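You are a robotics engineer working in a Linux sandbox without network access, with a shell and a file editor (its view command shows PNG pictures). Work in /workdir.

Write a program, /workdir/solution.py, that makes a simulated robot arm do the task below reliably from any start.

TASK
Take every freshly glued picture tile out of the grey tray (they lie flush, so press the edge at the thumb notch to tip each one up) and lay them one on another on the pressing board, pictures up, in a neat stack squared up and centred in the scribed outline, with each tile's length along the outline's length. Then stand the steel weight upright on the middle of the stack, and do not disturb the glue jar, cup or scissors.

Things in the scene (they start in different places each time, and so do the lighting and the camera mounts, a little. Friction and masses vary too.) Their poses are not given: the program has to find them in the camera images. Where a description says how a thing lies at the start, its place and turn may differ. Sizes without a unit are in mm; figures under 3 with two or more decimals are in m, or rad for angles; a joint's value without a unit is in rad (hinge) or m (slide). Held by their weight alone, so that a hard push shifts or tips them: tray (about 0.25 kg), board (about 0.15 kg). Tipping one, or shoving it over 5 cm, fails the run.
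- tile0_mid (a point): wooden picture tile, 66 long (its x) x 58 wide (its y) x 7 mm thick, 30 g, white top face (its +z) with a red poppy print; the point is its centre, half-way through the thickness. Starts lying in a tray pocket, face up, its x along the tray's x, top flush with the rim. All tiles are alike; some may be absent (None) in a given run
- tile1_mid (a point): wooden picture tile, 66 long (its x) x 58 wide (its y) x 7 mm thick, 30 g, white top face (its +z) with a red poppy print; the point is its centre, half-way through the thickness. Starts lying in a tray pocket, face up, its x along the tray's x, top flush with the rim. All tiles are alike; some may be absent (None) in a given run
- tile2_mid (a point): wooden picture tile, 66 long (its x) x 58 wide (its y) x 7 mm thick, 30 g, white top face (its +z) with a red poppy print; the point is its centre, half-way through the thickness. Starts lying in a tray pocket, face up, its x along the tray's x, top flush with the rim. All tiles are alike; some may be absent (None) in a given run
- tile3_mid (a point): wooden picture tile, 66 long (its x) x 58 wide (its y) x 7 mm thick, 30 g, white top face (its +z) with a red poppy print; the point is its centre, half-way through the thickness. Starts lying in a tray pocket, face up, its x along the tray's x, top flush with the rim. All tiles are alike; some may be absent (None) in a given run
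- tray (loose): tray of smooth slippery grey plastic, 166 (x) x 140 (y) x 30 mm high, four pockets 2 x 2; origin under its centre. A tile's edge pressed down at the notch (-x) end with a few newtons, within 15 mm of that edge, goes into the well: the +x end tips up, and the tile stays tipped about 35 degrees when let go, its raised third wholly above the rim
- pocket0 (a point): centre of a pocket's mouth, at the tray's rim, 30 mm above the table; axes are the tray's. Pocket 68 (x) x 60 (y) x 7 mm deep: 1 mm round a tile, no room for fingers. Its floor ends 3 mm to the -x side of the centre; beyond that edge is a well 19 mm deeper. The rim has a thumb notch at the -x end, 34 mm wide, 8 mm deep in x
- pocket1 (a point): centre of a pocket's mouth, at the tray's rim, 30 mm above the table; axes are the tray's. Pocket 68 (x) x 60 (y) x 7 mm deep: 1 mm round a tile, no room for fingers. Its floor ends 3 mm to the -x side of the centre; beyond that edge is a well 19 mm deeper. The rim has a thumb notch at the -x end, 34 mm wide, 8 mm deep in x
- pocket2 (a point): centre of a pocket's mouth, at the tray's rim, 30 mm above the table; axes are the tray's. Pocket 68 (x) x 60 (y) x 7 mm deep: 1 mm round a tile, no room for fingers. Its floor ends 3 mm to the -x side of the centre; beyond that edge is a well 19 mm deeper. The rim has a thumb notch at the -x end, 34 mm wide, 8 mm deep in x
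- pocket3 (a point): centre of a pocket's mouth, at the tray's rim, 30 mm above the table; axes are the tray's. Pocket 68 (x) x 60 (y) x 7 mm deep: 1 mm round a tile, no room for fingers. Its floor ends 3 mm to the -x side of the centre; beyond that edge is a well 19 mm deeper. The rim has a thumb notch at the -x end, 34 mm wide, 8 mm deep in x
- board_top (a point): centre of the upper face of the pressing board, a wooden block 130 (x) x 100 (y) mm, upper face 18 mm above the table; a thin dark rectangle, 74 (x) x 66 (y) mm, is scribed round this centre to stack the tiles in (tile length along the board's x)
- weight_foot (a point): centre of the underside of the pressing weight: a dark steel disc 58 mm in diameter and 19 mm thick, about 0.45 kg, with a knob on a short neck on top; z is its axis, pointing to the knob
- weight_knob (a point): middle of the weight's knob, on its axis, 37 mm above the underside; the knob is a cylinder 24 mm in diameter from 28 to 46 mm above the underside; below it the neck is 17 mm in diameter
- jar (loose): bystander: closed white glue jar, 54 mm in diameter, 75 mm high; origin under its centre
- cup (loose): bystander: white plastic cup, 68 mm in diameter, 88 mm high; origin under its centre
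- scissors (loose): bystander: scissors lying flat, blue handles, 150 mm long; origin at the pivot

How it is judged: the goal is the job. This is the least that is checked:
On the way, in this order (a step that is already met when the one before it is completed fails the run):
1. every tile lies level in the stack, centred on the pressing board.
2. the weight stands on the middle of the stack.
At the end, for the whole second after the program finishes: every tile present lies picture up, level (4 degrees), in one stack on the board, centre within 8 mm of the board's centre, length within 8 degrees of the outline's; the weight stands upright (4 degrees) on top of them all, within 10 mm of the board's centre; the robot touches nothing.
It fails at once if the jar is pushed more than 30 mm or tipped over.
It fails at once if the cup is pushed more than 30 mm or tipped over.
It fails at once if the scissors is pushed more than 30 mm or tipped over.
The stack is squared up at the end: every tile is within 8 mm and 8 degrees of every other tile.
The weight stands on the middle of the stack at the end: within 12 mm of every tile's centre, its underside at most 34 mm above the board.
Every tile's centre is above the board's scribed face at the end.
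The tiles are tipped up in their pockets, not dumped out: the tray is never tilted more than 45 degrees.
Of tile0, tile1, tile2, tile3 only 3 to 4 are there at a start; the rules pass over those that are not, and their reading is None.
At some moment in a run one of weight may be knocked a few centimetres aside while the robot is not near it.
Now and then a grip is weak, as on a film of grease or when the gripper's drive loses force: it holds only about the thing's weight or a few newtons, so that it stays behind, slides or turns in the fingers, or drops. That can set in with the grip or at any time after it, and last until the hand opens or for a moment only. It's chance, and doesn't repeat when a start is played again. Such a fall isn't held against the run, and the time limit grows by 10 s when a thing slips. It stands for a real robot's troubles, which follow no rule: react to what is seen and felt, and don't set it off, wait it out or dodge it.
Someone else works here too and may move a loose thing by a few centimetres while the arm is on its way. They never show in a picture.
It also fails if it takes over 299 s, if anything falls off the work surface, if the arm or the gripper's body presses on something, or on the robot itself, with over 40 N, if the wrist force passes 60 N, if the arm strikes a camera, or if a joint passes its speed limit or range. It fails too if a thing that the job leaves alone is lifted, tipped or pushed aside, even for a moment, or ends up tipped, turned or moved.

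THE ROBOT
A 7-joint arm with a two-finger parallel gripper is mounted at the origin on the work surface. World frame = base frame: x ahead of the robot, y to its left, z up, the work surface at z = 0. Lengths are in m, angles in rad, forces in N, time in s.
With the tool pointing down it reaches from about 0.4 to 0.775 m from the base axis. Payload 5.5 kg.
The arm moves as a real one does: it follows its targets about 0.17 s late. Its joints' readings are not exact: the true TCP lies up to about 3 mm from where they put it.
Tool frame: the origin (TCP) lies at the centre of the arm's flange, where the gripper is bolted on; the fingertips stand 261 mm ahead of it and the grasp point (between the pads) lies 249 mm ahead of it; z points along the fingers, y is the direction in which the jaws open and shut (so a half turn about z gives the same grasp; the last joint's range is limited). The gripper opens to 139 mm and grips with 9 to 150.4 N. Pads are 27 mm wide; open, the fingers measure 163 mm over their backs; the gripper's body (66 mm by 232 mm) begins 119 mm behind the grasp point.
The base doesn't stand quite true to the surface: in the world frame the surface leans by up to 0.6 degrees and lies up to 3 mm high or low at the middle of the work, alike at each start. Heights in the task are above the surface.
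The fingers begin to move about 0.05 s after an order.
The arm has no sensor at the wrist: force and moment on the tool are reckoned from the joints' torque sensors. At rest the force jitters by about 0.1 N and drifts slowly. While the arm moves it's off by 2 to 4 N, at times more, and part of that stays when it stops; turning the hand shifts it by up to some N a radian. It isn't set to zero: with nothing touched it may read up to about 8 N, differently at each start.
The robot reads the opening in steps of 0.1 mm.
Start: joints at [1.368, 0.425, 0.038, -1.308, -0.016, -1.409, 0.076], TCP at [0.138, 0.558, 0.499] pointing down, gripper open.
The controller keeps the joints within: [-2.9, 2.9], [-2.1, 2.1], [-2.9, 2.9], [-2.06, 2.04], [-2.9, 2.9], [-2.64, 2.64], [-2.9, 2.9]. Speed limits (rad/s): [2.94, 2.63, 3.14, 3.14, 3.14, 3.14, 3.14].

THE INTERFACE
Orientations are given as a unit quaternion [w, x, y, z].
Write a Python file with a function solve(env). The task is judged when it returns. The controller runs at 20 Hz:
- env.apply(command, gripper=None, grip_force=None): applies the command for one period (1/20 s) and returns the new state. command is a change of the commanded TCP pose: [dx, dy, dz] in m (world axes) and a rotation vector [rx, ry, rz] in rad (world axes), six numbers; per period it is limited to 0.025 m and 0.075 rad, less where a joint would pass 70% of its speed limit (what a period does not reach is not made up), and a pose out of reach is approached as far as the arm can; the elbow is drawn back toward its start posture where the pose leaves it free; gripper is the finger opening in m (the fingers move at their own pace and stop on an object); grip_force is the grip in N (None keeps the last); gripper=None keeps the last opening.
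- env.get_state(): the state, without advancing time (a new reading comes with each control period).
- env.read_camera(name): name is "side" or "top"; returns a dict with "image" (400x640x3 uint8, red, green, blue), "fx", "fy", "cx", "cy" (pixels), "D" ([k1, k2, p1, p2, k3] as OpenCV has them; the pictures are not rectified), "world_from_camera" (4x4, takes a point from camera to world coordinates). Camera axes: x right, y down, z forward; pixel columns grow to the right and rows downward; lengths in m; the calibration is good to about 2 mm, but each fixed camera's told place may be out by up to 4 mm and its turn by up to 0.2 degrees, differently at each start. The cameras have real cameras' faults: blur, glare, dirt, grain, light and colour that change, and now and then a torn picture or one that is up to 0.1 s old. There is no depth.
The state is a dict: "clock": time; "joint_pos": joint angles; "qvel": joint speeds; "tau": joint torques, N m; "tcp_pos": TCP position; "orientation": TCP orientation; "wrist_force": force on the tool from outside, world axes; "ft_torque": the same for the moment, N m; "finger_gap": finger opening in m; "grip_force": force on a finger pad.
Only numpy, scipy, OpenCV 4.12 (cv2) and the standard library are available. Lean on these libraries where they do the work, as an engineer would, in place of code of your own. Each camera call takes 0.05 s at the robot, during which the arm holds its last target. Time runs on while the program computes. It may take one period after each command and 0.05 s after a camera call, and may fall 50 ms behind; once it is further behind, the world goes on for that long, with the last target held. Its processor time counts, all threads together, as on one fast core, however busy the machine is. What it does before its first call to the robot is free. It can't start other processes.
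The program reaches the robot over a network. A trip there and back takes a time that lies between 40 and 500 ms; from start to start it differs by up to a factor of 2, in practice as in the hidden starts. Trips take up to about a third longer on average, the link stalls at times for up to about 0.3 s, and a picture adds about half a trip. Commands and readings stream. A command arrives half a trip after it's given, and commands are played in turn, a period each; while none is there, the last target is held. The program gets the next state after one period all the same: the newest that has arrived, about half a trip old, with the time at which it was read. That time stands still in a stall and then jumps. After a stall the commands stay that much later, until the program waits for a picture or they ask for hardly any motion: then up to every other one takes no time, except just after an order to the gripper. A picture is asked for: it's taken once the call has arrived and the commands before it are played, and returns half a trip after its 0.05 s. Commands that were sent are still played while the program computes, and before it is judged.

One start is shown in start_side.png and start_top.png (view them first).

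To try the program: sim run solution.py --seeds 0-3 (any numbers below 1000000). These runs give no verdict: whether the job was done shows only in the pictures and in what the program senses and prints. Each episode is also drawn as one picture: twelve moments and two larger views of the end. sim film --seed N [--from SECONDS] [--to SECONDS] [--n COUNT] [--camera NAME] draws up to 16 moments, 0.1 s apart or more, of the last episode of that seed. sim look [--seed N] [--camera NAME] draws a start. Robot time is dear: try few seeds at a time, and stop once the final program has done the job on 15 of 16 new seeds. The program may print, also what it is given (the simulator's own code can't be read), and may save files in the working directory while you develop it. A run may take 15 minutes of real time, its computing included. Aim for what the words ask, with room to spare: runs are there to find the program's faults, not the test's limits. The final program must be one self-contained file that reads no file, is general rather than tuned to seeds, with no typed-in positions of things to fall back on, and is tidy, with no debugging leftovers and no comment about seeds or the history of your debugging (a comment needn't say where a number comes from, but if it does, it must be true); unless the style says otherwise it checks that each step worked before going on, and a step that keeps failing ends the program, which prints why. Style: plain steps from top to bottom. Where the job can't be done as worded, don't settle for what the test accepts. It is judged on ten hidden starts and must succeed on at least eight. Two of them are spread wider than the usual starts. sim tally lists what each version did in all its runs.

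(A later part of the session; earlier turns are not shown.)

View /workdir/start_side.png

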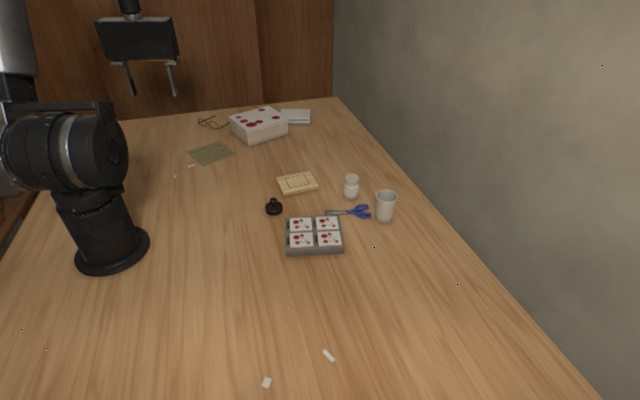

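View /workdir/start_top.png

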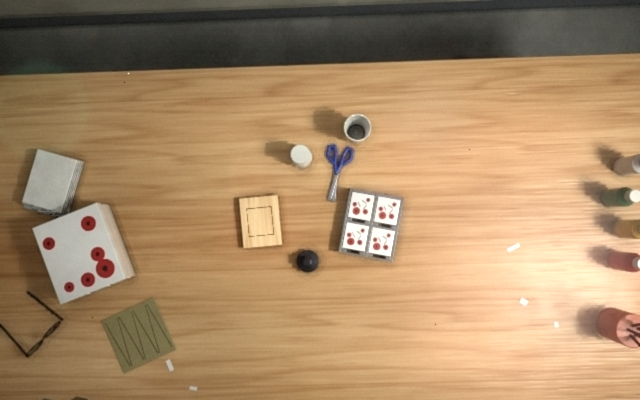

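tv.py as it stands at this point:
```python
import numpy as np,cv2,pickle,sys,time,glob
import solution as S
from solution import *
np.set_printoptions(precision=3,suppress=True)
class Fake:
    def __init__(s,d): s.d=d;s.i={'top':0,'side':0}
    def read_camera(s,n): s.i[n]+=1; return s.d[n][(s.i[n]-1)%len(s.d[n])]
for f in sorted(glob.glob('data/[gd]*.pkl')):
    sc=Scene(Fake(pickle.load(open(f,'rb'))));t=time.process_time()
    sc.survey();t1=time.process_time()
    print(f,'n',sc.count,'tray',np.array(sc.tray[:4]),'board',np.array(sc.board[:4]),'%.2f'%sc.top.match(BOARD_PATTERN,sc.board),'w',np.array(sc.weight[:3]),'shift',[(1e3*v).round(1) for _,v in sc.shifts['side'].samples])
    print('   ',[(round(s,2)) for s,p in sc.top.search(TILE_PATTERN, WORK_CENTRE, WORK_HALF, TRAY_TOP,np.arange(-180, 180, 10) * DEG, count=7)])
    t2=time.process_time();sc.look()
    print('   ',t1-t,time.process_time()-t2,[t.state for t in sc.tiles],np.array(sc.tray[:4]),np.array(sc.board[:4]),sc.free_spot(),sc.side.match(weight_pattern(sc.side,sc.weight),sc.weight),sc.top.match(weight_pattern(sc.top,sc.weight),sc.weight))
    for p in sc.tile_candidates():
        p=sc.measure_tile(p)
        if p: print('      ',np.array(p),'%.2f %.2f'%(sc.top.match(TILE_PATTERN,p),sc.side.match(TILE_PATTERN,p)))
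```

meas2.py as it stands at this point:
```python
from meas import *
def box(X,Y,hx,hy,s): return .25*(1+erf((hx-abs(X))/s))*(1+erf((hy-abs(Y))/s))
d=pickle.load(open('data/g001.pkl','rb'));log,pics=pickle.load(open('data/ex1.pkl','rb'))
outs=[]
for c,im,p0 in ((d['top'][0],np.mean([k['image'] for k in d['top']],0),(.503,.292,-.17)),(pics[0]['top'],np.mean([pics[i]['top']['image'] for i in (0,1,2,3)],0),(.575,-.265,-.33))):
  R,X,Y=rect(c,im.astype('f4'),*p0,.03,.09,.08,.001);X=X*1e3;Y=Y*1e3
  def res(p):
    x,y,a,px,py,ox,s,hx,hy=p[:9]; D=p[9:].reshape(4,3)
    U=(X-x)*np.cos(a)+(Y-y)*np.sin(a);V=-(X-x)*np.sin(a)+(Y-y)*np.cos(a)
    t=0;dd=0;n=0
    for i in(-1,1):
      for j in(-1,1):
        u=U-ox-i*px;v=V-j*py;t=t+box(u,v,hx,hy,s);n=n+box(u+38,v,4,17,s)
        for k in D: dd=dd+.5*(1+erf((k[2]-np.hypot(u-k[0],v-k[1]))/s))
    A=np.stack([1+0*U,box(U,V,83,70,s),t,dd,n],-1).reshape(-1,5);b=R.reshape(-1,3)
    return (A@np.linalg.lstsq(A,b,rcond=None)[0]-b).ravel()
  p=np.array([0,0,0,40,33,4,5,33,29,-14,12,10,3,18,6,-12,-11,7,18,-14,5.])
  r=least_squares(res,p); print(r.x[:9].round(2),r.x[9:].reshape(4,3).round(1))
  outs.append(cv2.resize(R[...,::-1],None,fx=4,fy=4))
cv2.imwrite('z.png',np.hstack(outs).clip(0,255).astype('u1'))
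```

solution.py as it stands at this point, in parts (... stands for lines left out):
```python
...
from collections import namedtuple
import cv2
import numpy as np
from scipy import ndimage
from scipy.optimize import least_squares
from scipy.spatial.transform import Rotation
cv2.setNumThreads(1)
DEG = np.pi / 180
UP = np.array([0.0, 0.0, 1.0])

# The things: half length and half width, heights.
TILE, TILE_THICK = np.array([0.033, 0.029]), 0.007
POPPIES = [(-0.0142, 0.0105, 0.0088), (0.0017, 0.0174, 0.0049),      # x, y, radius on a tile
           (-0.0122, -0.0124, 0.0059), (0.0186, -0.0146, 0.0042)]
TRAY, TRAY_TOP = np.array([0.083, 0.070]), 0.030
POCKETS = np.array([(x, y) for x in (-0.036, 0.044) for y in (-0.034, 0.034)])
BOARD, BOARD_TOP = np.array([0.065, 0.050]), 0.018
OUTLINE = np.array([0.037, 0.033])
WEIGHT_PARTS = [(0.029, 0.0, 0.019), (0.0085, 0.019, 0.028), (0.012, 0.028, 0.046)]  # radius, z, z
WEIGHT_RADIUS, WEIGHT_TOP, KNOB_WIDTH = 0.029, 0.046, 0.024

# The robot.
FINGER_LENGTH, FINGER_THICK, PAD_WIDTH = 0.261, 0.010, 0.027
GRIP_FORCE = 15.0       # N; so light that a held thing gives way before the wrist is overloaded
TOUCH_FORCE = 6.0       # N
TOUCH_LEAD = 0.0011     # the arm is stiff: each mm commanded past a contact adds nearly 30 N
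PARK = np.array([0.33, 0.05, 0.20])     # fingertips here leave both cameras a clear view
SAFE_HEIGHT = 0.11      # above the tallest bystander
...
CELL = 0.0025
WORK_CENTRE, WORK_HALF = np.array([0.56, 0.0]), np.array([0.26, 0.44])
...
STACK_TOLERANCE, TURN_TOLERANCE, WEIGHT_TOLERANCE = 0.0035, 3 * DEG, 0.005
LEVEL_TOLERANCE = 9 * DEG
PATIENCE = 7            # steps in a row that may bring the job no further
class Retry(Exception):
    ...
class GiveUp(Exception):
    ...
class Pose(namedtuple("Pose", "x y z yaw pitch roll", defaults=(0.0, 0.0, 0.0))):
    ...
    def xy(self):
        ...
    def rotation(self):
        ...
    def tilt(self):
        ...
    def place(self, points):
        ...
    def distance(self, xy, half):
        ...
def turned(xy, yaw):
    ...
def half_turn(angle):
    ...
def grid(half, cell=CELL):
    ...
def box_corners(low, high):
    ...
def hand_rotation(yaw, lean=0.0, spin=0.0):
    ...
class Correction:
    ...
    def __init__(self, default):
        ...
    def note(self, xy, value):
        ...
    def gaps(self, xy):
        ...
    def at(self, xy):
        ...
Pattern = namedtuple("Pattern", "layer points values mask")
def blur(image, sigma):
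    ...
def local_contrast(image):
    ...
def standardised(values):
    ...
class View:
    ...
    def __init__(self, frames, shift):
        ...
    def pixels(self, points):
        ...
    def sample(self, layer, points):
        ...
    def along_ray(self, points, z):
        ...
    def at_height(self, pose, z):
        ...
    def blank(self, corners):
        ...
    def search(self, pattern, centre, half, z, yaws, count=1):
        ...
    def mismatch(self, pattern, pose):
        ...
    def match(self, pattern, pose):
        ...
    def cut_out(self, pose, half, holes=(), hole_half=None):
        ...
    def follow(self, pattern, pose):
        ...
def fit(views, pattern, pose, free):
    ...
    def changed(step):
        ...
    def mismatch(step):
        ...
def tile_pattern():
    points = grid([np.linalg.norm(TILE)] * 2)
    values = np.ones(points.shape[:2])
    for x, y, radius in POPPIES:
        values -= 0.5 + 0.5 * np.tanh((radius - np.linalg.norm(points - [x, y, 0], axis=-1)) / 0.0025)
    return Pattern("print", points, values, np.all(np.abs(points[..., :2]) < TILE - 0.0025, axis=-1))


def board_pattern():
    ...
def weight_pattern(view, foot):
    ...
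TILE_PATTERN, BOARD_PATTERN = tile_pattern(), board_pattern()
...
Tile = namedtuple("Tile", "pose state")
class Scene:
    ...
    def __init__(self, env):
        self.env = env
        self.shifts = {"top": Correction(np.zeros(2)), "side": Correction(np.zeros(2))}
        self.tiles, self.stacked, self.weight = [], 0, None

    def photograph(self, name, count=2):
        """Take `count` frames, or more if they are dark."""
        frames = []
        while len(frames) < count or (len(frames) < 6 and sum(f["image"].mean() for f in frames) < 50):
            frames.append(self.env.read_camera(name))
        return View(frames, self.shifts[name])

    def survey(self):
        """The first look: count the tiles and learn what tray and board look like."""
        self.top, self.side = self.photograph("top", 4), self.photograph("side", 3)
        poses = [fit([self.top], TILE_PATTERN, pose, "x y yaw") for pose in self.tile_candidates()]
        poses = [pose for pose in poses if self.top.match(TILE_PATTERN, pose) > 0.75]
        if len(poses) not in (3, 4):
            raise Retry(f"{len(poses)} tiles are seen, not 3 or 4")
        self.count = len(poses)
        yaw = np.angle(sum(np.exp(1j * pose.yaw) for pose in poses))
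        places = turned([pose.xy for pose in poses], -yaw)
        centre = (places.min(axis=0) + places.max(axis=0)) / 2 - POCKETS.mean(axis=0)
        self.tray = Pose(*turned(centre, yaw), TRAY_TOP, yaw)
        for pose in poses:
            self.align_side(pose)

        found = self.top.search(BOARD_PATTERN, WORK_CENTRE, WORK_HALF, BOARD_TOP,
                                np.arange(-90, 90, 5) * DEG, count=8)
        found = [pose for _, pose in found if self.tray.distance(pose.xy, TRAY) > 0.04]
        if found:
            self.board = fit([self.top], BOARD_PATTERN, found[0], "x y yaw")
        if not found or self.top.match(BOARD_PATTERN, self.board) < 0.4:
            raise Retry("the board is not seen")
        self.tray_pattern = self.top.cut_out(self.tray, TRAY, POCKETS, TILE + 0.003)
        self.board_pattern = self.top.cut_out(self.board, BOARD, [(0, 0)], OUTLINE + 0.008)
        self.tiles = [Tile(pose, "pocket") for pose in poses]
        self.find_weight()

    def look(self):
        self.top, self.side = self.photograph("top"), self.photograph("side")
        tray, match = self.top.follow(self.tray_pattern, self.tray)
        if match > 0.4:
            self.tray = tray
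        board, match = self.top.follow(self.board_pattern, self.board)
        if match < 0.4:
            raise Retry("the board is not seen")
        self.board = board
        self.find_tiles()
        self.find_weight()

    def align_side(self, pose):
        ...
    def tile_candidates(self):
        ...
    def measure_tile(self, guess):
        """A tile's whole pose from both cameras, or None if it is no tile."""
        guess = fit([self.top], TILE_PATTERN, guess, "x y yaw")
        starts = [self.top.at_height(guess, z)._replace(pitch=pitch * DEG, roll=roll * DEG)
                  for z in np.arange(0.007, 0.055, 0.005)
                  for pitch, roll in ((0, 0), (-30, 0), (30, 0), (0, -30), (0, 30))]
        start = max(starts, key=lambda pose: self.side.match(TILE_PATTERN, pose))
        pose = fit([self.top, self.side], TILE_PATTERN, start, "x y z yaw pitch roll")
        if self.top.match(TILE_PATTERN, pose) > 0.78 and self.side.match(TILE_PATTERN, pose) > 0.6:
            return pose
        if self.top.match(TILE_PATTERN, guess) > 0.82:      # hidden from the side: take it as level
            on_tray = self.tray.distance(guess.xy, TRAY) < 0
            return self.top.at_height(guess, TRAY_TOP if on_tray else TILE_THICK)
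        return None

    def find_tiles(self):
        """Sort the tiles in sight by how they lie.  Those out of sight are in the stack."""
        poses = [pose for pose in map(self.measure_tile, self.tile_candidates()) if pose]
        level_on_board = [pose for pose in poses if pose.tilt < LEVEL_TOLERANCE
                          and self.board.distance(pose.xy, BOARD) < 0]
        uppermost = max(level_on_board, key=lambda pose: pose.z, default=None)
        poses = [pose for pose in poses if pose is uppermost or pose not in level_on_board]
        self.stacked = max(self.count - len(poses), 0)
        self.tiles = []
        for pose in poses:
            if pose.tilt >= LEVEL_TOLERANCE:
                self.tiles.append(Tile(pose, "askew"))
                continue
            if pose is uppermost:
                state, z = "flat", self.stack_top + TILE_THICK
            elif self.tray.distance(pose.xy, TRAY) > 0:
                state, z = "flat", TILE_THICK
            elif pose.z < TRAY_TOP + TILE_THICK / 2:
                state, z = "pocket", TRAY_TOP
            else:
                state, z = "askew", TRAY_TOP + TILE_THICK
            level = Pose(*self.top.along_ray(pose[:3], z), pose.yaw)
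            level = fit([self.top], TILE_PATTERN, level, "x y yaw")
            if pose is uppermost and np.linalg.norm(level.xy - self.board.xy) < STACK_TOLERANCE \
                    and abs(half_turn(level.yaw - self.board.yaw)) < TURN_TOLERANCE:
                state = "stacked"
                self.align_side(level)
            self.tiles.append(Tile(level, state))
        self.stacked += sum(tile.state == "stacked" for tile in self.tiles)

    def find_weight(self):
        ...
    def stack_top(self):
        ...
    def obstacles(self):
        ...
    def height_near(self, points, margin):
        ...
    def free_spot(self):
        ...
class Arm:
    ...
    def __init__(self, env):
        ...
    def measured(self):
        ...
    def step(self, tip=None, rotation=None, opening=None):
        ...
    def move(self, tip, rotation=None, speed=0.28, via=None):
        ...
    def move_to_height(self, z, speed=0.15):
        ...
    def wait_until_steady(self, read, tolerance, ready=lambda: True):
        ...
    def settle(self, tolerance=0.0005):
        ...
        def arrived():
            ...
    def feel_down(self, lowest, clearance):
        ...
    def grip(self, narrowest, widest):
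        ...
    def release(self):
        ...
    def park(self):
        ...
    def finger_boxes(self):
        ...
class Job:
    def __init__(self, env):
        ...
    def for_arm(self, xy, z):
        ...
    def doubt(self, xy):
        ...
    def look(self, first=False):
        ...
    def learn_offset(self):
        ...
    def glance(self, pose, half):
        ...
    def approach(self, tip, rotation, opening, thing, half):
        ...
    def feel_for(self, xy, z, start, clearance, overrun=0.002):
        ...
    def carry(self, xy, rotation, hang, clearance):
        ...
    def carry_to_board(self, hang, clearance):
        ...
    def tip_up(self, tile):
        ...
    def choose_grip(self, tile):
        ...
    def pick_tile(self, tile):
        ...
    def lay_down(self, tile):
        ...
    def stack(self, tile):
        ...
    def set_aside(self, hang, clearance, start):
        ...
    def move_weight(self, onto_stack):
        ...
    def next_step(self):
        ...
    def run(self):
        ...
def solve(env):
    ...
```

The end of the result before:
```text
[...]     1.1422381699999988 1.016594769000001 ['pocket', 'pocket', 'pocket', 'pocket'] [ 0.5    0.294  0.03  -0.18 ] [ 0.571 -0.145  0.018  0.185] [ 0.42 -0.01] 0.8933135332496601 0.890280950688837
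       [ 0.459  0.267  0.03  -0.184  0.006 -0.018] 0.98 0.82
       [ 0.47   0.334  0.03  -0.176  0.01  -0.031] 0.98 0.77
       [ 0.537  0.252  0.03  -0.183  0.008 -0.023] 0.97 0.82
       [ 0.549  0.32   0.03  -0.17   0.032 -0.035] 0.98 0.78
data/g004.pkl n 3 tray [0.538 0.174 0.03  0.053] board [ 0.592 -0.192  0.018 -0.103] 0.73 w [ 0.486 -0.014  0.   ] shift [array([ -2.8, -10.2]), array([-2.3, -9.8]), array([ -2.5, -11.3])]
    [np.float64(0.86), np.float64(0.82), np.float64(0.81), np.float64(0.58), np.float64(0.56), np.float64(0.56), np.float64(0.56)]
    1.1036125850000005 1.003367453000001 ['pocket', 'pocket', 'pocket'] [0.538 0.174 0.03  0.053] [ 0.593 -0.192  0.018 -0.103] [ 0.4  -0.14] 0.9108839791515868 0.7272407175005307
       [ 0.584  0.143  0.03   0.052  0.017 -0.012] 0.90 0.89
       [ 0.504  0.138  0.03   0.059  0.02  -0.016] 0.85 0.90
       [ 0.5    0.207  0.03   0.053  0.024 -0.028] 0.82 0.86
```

```bash
cd /workdir; python3 - <<'E'
s=open('solution.py').read()
s=s.replace('''           (-0.0122, -0.0124, 0.0059), (0.0186, -0.0146, 0.0042)]
''','''           (-0.0122, -0.0124, 0.0059), (0.0186, -0.0146, 0.0042)]
STEMS = [((-0.002, 0.002), (0.009, 0.009)), ((-0.005, -0.006), (0.007, -0.013)),     # their ends
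         ((0.009, -0.012), (0.015, 0.0))]
''')
s=s.replace('''    return Pattern("print", points''','''    for ends in STEMS:
        gaps = np.linalg.norm(points[..., None, :2] - np.linspace(*ends, 12), axis=-1).min(axis=-1)
        values -= 0.3 * np.exp(-(gaps / 0.0025) ** 2)
    return Pattern("print", points''')
s=s.replace('''(len(frames) < 6 and sum(f["image"].mean() for f in frames) < 50)''','''(len(frames) < 3 * count and sum(f["image"].mean() for f in frames) < 25 * count)''')
s=s.replace('''        if len(poses) not in (3, 4):
            raise Retry(f"{len(poses)} tiles are seen, not 3 or 4")
        self.count = len(poses)
''','''        if len(poses) not in (3, 4):
            raise Retry(f"{len(poses)} tiles are seen, not 3 or 4")
''')
s=s.replace('''        self.tiles = [Tile(pose, "pocket") for pose in poses]
''','''        self.find_tiles()
''')
s=s.replace('self.tiles, self.stacked, self.weight = [], 0, None','self.tiles, self.count, self.stacked = [], 0, 0')
s=s.replace('''        self.stacked = max(self.count - len(poses), 0)
''','''        self.count = max(self.count, len(poses))
        self.stacked = self.count - len(poses)
''')
s=s.replace('''        guess = fit([self.top], TILE_PATTERN, guess, "x y yaw")
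        starts''','''        guess = fit([self.top], TILE_PATTERN, guess, "x y yaw")
        starts''')
s=s.replace('''        if self.top.match(TILE_PATTERN, pose) > 0.78 and self.side.match(TILE_PATTERN, pose) > 0.6:
''','''        matches = [view.match(TILE_PATTERN, pose) for view in (self.top, self.side)]
        if min(matches) > 0.55 and sum(matches) > 1.5:
''')
s=s.replace('''        poses = [pose for pose in map(self.measure_tile, self.tile_candidates()) if pose]
''','''        guesses = self.tile_candidates()
        for xy in self.tray.xy + turned(POCKETS, self.tray.yaw):     # too dark from above, perhaps
            pocket = Pose(*xy, TRAY_TOP, self.tray.yaw)
            if self.side.match(TILE_PATTERN, pocket) > 0.5:
                guesses.append(pocket)
        poses = []
        for guess in guesses:
            if all(np.linalg.norm(guess.xy - pose.xy) > 0.02 for pose in poses):
                poses += filter(None, [self.measure_tile(guess)])
''')
open('solution.py','w').write(s)
E
OMP_NUM_THREADS=1 python3 tv.py | grep -v '^       '
cat > tl.py <<'E'
import numpy as np,cv2,pickle
from solution import *
d=pickle.load(open('data/g001.pkl','rb'));out=[]
for i in range(100,160):
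    V={}
    for n in ('top','side'):
        f=dict(d[n][0]);f['image']=cv2.imread('looks/%s_%d.png'%(n,i))[...,::-1];V[n]=View([f],Correction(np.zeros(2)))
    t=V['top'];c=t.search(TILE_PATTERN, WORK_CENTRE, WORK_HALF, TRAY_TOP,np.arange(-180, 180, 10) * DEG, count=7)
    m=[t.match(TILE_PATTERN,fit([t],TILE_PATTERN,p,'x y yaw')) for s,p in c]
    b=t.search(BOARD_PATTERN, WORK_CENTRE, WORK_HALF, BOARD_TOP,np.arange(-90, 90, 5) * DEG, count=3)
    s=V['side'];w=s.search(weight_pattern(s,Pose(*WORK_CENTRE,0)),WORK_CENTRE,WORK_HALF,0,[0],count=3)
    print(i,np.round(m,2),np.round([x[0] for x in b],2),round(b[0][1].yaw/DEG),np.round([x[0] for x in w],2),w[0][1].xy.round(2))
E
OMP_NUM_THREADS=1 python3 tl.py
```

```text
data/d55963.pkl n 4 tray [0.51  0.161 0.03  0.074] board [ 0.647 -0.126  0.018  0.292] 0.75 w [ 0.485 -0.079 -0.   ] shift [array([ -4.5, -16.1]), array([ -4.7, -17.9]), array([ -3.7, -15.7]), array([ -3.6, -17.6])]
    [np.float64(0.87), np.float64(0.85), np.float64(0.84), np.float64(0.84), np.float64(0.57), np.float64(0.55), np.float64(0.53)]
    2.085338659 1.056899204 ['pocket', 'pocket', 'pocket', 'pocket'] [0.51  0.161 0.03  0.073] [ 0.647 -0.126  0.018  0.292] [ 0.38 -0.19] 0.9251639348114612 0.6793373438695787
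data/d56551.pkl n 4 tray [ 0.539 -0.102  0.03   0.137] board [ 0.576  0.148  0.018 -0.222] 0.74 w [0.526 0.034 0.   ] shift [array([-1.3,  0. ]), array([-1.6, -0.8]), array([-1.7, -0.8]), array([-1.3, -0.1])]
    [np.float64(0.94), np.float64(0.93), np.float64(0.91), np.float64(0.9), np.float64(0.57), np.float64(0.54), np.float64(0.54)]
    2.0062997079999993 1.100896037000001 ['pocket', 'pocket', 'pocket', 'pocket'] [ 0.539 -0.102  0.03   0.136] [ 0.576  0.148  0.018 -0.223] [0.39 0.16] 0.9140928945892302 0.6810643560027678
data/g000.pkl n 3 tray [ 0.585 -0.128  0.03   0.161] board [ 0.592  0.286  0.018 -0.08 ] 0.68 w [0.569 0.093 0.   ] shift [array([  2.8, -12.6]), array([  2.8, -11.8]), array([  2.4, -13.1])]
    [np.float64(0.98), np.float64(0.97), np.float64(0.97), np.float64(0.59), np.float64(0.59), np.float64(0.59), np.float64(0.58)]
    2.1230750040000004 1.157564776000001 ['pocket', 'pocket', 'pocket'] [ 0.585 -0.128  0.03   0.161] [ 0.592  0.286  0.018 -0.08 ] [0.42 0.07] 0.8848128958346051 0.7584474321250971
data/g001.pkl n 4 tray [ 0.499  0.294  0.03  -0.179] board [ 0.571 -0.145  0.018  0.184] 0.68 w [0.459 0.143 0.   ] shift [array([-5.7, -8.3]), array([-5.9, -8.8]), array([-5.4, -8.2]), array([-6. , -9.5])]
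    [np.float64(0.97), np.float64(0.97), np.float64(0.96), np.float64(0.95), np.float64(0.59), np.float64(0.58), np.float64(0.58)]
    2.267595808000001 1.151607417000001 ['pocket', 'pocket', 'pocket', 'pocket'] [ 0.499  0.294  0.03  -0.18 ] [ 0.571 -0.145  0.018  0.185] [ 0.42 -0.01] 0.8938031039624487 0.8896945704158278
data/g004.pkl n 3 tray [0.538 0.174 0.03  0.056] board [ 0.592 -0.192  0.018 -0.103] 0.73 w [ 0.485 -0.014  0.   ] shift [array([ -2.7, -10.1]), array([-2.2, -9.7]), array([ -2.4, -11.2])]
    [np.float64(0.88), np.float64(0.84), np.float64(0.83), np.float64(0.57), np.float64(0.55), np.float64(0.55), np.float64(0.55)]
    2.049800641000001 1.118008850999999 ['pocket', 'pocket', 'pocket'] [0.538 0.174 0.03  0.058] [ 0.592 -0.192  0.018 -0.102] [ 0.4  -0.14] 0.9108846090016636 0.7205355742752415
100 [0.98 0.97 0.97 0.97 0.59 0.59 0.58] [0.63 0.47 0.47] 20 [0.85 0.69 0.61] [ 0.5 -0.1]
101 [0.98 0.98 0.98 0.62 0.58 0.59 0.57] [0.64 0.5  0.49] -5 [0.9  0.7  0.63] [ 0.52 -0.07]
102 [0.96 0.97 0.96 0.97 0.6  0.58 0.58] [0.54 0.46 0.42] 5 [0.89 0.74 0.67] [ 0.5  -0.05]
103 [0.98 0.98 0.98 0.98 0.58 0.58 0.58] [0.59 0.41 0.41] 0 [0.88 0.61 0.56] [ 0.5  -0.05]
104 [0.97 0.97 0.97 0.97 0.58 0.58 0.58] [0.55 0.43 0.41] 0 [0.9  0.65 0.55] [ 0.51 -0.  ]
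105 [0.94 0.94 0.94 0.94 0.61 0.61 0.62] [0.46 0.46 0.44] 20 [0.91 0.71 0.65] [0.5  0.06]
106 [0.91 0.88 0.88 0.9  0.56 0.55 0.57] [0.6  0.45 0.42] -5 [0.88 0.72 0.58] [ 0.55 -0.08]
107 [0.97 0.97 0.96 0.97 0.6  0.6  0.58] [0.56 0.46 0.41] 20 [0.88 0.66 0.51] [ 0.44 -0.  ]
108 [0.98 0.98 0.98 0.98 0.59 0.58 0.59] [0.72 0.5  0.47] -20 [0.91 0.56 0.51] [0.57 0.03]
109 [0.97 0.96 0.96 0.59 0.6  0.58 0.56] [0.59 0.48 0.43] 0 [0.93 0.75 0.63] [0.57 0.02]
110 [0.98 0.98 0.98 0.6  0.59 0.58 0.57] [0.63 0.45 0.43] 10 [0.91 0.64 0.6 ] [0.55 0.12]
111 [0.87 0.85 0.85 0.55 0.55 0.53 0.51] [0.56 0.42 0.42] 20 [0.89 0.7  0.7 ] [ 0.58 -0.06]
112 [0.96 0.96 0.95 0.57 0.56 0.57 0.55] [0.68 0.51 0.46] -5 [0.87 0.7  0.67] [ 0.43 -0.02]
113 [0.97 0.97 0.97 0.59 0.59 0.59 0.58] [0.59 0.48 0.44] -15 [0.84 0.66 0.55] [ 0.46 -0.12]
114 [0.92 0.92 0.9  0.56 0.58 0.53 0.52] [0.56 0.46 0.42] 0 [0.9  0.78 0.55] [0.44 0.01]
115 [0.98 0.97 0.98 0.98 0.61 0.59 0.58] [0.67 0.47 0.45] -5 [0.92 0.7  0.59] [0.56 0.06]
116 [0.98 0.97 0.98 0.59 0.58 0.56 0.56] [0.68 0.47 0.47] -15 [0.9  0.65 0.65] [0.61 0.01]
117 [0.97 0.97 0.97 0.6  0.58 0.57 0.54] [0.65 0.45 0.41] 20 [0.88 0.66 0.64] [ 0.62 -0.06]
118 [0.95 0.93 0.94 0.6  0.59 0.57 0.57] [0.54 0.45 0.45] 20 [0.89 0.63 0.59] [0.45 0.08]
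119 [0.98 0.98 0.98 0.61 0.59 0.58 0.57] [0.71 0.5  0.43] -25 [0.89 0.64 0.56] [0.55 0.01]
120 [0.97 0.98 0.98 0.6  0.62 0.58 0.58] [0.54 0.45 0.4 ] -5 [0.9  0.66 0.56] [ 0.61 -0.08]
121 [0.88 0.88 0.85 0.52 0.51 0.52 0.5 ] [0.63 0.4  0.37] -10 [0.88 0.66 0.64] [0.46 0.1 ]
122 [0.94 0.94 0.94 0.57 0.57 0.54 0.55] [0.6  0.43 0.43] -20 [0.85 0.67 0.54] [ 0.58 -0.05]
123 [0.96 0.95 0.94 0.96 0.57 0.57 0.55] [0.56 0.43 0.42] -10 [0.92 0.72 0.57] [ 0.47 -0.02]
124 [0.96 0.96 0.96 0.62 0.6  0.59 0.59] [0.65 0.49 0.48] 5 [0.88 0.74 0.66] [ 0.51 -0.02]
125 [0.97 0.97 0.98 0.97 0.57 0.57 0.57] [0.62 0.45 0.45] 20 [0.91 0.67 0.52] [0.46 0.12]
126 [0.97 0.97 0.97 0.61 0.58 0.59 0.58] [0.55 0.47 0.43] 20 [0.89 0.69 0.62] [ 0.54 -0.04]
127 [0.94 0.93 0.92 0.55 0.55 0.5  0.51] [0.6  0.4  0.38] -10 [0.86 0.67 0.66] [0.5 0. ]
128 [0.97 0.97 0.97 0.97 0.57 0.56 0.55] [0.66 0.49 0.49] 15 [0.88 0.62 0.57] [ 0.54 -0.1 ]
129 [0.88 0.85 0.83 0.56 0.53 0.54 0.51] [0.63 0.45 0.43] -5 [0.88 0.74 0.61] [ 0.54 -0.  ]
130 [0.97 0.97 0.96 0.96 0.6  0.58 0.58] [0.59 0.48 0.46] -20 [0.87 0.73 0.65] [0.47 0.06]
131 [0.97 0.98 0.98 0.62 0.6  0.58 0.57] [0.58 0.46 0.45] 5 [0.9  0.77 0.54] [0.41 0.01]
132 [0.97 0.96 0.96 0.96 0.6  0.59 0.58] [0.66 0.49 0.47] 20 [0.92 0.72 0.47] [ 0.52 -0.09]
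133 [0.59 0.45 0.44 0.41 0.43 0.41 0.39] [0.58 0.42 0.38] 15 [0.9  0.72 0.71] [ 0.5  -0.09]
134 [0.98 0.98 0.97 0.6  0.59 0.59 0.6 ] [0.65 0.48 0.47] 10 [0.94 0.64 0.55] [0.59 0.07]
135 [0.97 0.97 0.97 0.61 0.6  0.59 0.59] [0.58 0.46 0.44] 0 [0.86 0.66 0.53] [ 0.48 -0.01]
136 [0.98 0.98 0.98 0.6  0.61 0.6  0.59] [0.66 0.48 0.45] -15 [0.88 0.75 0.66] [0.45 0.12]
137 [0.97 0.97 0.97 0.97 0.6  0.57 0.59] [0.58 0.44 0.44] -5 [0.9  0.78 0.54] [ 0.51 -0.13]
138 [0.96 0.97 0.97 0.61 0.6  0.59 0.56] [0.64 0.45 0.41] -15 [0.86 0.58 0.57] [ 0.57 -0.06]
139 [0.97 0.97 0.97 0.62 0.58 0.57 0.57] [0.59 0.47 0.44] -20 [0.91 0.7  0.61] [0.5  0.08]
140 [0.98 0.98 0.98 0.61 0.58 0.57 0.56] [0.63 0.47 0.44] -15 [0.83 0.76 0.62] [ 0.43 -0.15]
141 [0.98 0.98 0.98 0.59 0.58 0.57 0.59] [0.67 0.52 0.48] -10 [0.88 0.64 0.62] [0.43 0.11]
142 [0.98 0.97 0.98 0.56 0.58 0.58 0.57] [0.76 0.52 0.49] -10 [0.88 0.55 0.53] [0.52 0.  ]
143 [0.98 0.98 0.98 0.6  0.59 0.59 0.58] [0.67 0.47 0.45] -15 [0.85 0.75 0.6 ] [ 0.46 -0.03]
144 [0.96 0.96 0.95 0.59 0.58 0.55 0.56] [0.69 0.46 0.42] -5 [0.85 0.74 0.62] [ 0.42 -0.01]
145 [0.98 0.98 0.98 0.6  0.58 0.6  0.59] [0.67 0.5  0.48] 15 [0.86 0.74 0.59] [ 0.45 -0.12]
146 [0.98 0.98 0.98 0.61 0.59 0.59 0.58] [0.64 0.47 0.46] -5 [0.89 0.7  0.61] [ 0.44 -0.02]
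147 [0.98 0.98 0.97 0.6  0.58 0.6  0.57] [0.64 0.47 0.45] 5 [0.94 0.75 0.63] [0.56 0.1 ]
148 [0.89 0.89 0.89 0.87 0.48 0.46 0.46] [0.65 0.43 0.4 ] -10 [0.89 0.64 0.5 ] [ 0.51 -0.  ]
149 [0.95 0.95 0.94 0.95 0.59 0.59 0.59] [0.69 0.48 0.45] 20 [0.86 0.7  0.59] [ 0.44 -0.04]
150 [0.98 0.97 0.98 0.98 0.6  0.59 0.57] [0.67 0.5  0.47] -20 [0.87 0.62 0.56] [0.52 0.06]
151 [0.97 0.97 0.96 0.97 0.6  0.59 0.58] [0.56 0.44 0.43] 15 [0.9  0.62 0.55] [0.45 0.1 ]
152 [0.96 0.97 0.97 0.96 0.6  0.59 0.58] [0.58 0.51 0.47] -20 [0.87 0.66 0.57] [0.48 0.08]
153 [0.97 0.97 0.97 0.97 0.58 0.56 0.56] [0.61 0.45 0.44] -15 [0.89 0.69 0.52] [ 0.57 -0.06]
154 [0.96 0.96 0.96 0.96 0.59 0.57 0.58] [0.47 0.44 0.43] 15 [0.87 0.66 0.64] [ 0.43 -0.07]
155 [0.98 0.98 0.98 0.98 0.62 0.62 0.61] [0.67 0.46 0.46] 5 [0.88 0.68 0.5 ] [ 0.55 -0.03]
156 [0.97 0.97 0.96 0.97 0.59 0.59 0.59] [0.56 0.45 0.43] 10 [0.9  0.72 0.49] [0.47 0.12]
157 [0.94 0.96 0.96 0.95 0.57 0.56 0.53] [0.69 0.48 0.41] 5 [0.82 0.64 0.52] [ 0.43 -0.04]
158 [0.98 0.98 0.98 0.57 0.58 0.56 0.56] [0.66 0.53 0.5 ] 20 [0.87 0.64 0.61] [0.43 0.1 ]
159 [0.98 0.97 0.97 0.59 0.57 0.56 0.56] [0.56 0.48 0.44] 20 [0.9  0.57 0.54] [0.5  0.05]
```

```bash
cd /workdir; cat > tb.py <<'E'
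import numpy as np,cv2,pickle
from solution import *
d=pickle.load(open('data/g001.pkl','rb'))
def bp(e,l,halo,m):
    points = grid([np.linalg.norm(BOARD + 0.006)] * 2)
    edge, line = (Pose(0, 0, 0).distance(points[..., :2], half) for half in (BOARD, OUTLINE))
    picture = 140 - e * np.tanh(edge / 0.0015) - l * np.exp(-(line / 0.0018) ** 2)-halo*np.exp(-((edge-.002)/.003)**2)
    return Pattern("edges", points, local_contrast(picture), edge < m)
P=[bp(10,45,0,.006),bp(0,45,0,-.008),bp(20,45,0,.006),bp(10,45,15,.006)]
R=[]
for i in range(100,160):
    f=dict(d['top'][0]);f['image']=cv2.imread('looks/top_%d.png'%(i))[...,::-1];t=View([f],Correction(np.zeros(2)))
    c=[p for s,p in t.search(TILE_PATTERN, WORK_CENTRE, WORK_HALF, TRAY_TOP,np.arange(-60, 60, 10) * DEG, count=4) if s>.7]
    b=t.search(P[0], WORK_CENTRE, WORK_HALF, BOARD_TOP,np.arange(-90, 90, 5) * DEG, count=8)
    b=[p for s,p in b if all(np.linalg.norm(p.xy-q.xy)>.08 for q in c)][:4]
    r=[];ps=[]
    for p in P:
        fs=[fit([t],p,q,'x y yaw') for q in b];m=[t.match(p,q) for q in fs]; r+=[m[0],max(m[1:]+[0])];ps.append(np.array(fs[0])[[0,1,3]])
    R.append(r+list((ps[0]-ps[1])*[1e3,1e3,57]))
R=np.array(R);np.set_printoptions(precision=2,suppress=True,linewidth=150)
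print(R.min(0),R.max(0),R.mean(0),(R[:,0:8:2]-R[:,1:8:2]).min(0),sep='\n');print(R[[5,54,18,20]])
E
OMP_NUM_THREADS=1 python3 tb.py
```

```text
[ 0.48  0.39  0.45  0.36  0.58  0.43  0.65  0.45 -0.68 -2.17 -0.58]
[0.77 0.53 0.87 0.51 0.89 0.61 0.87 0.6  0.49 1.08 0.74]
[ 0.63  0.47  0.64  0.44  0.75  0.52  0.78  0.53  0.01 -0.33  0.03]
[0.03 0.   0.13 0.15]
[[ 0.51  0.46  0.55  0.44  0.7   0.51  0.67  0.5   0.06  0.49 -0.01]
 [ 0.48  0.44  0.45  0.43  0.66  0.51  0.65  0.49 -0.68  1.08  0.24]
 [ 0.54  0.47  0.47  0.47  0.75  0.54  0.73  0.52 -0.03 -0.31  0.36]
 [ 0.53  0.43  0.56  0.37  0.58  0.45  0.65  0.45  0.24 -0.38 -0.05]]
```

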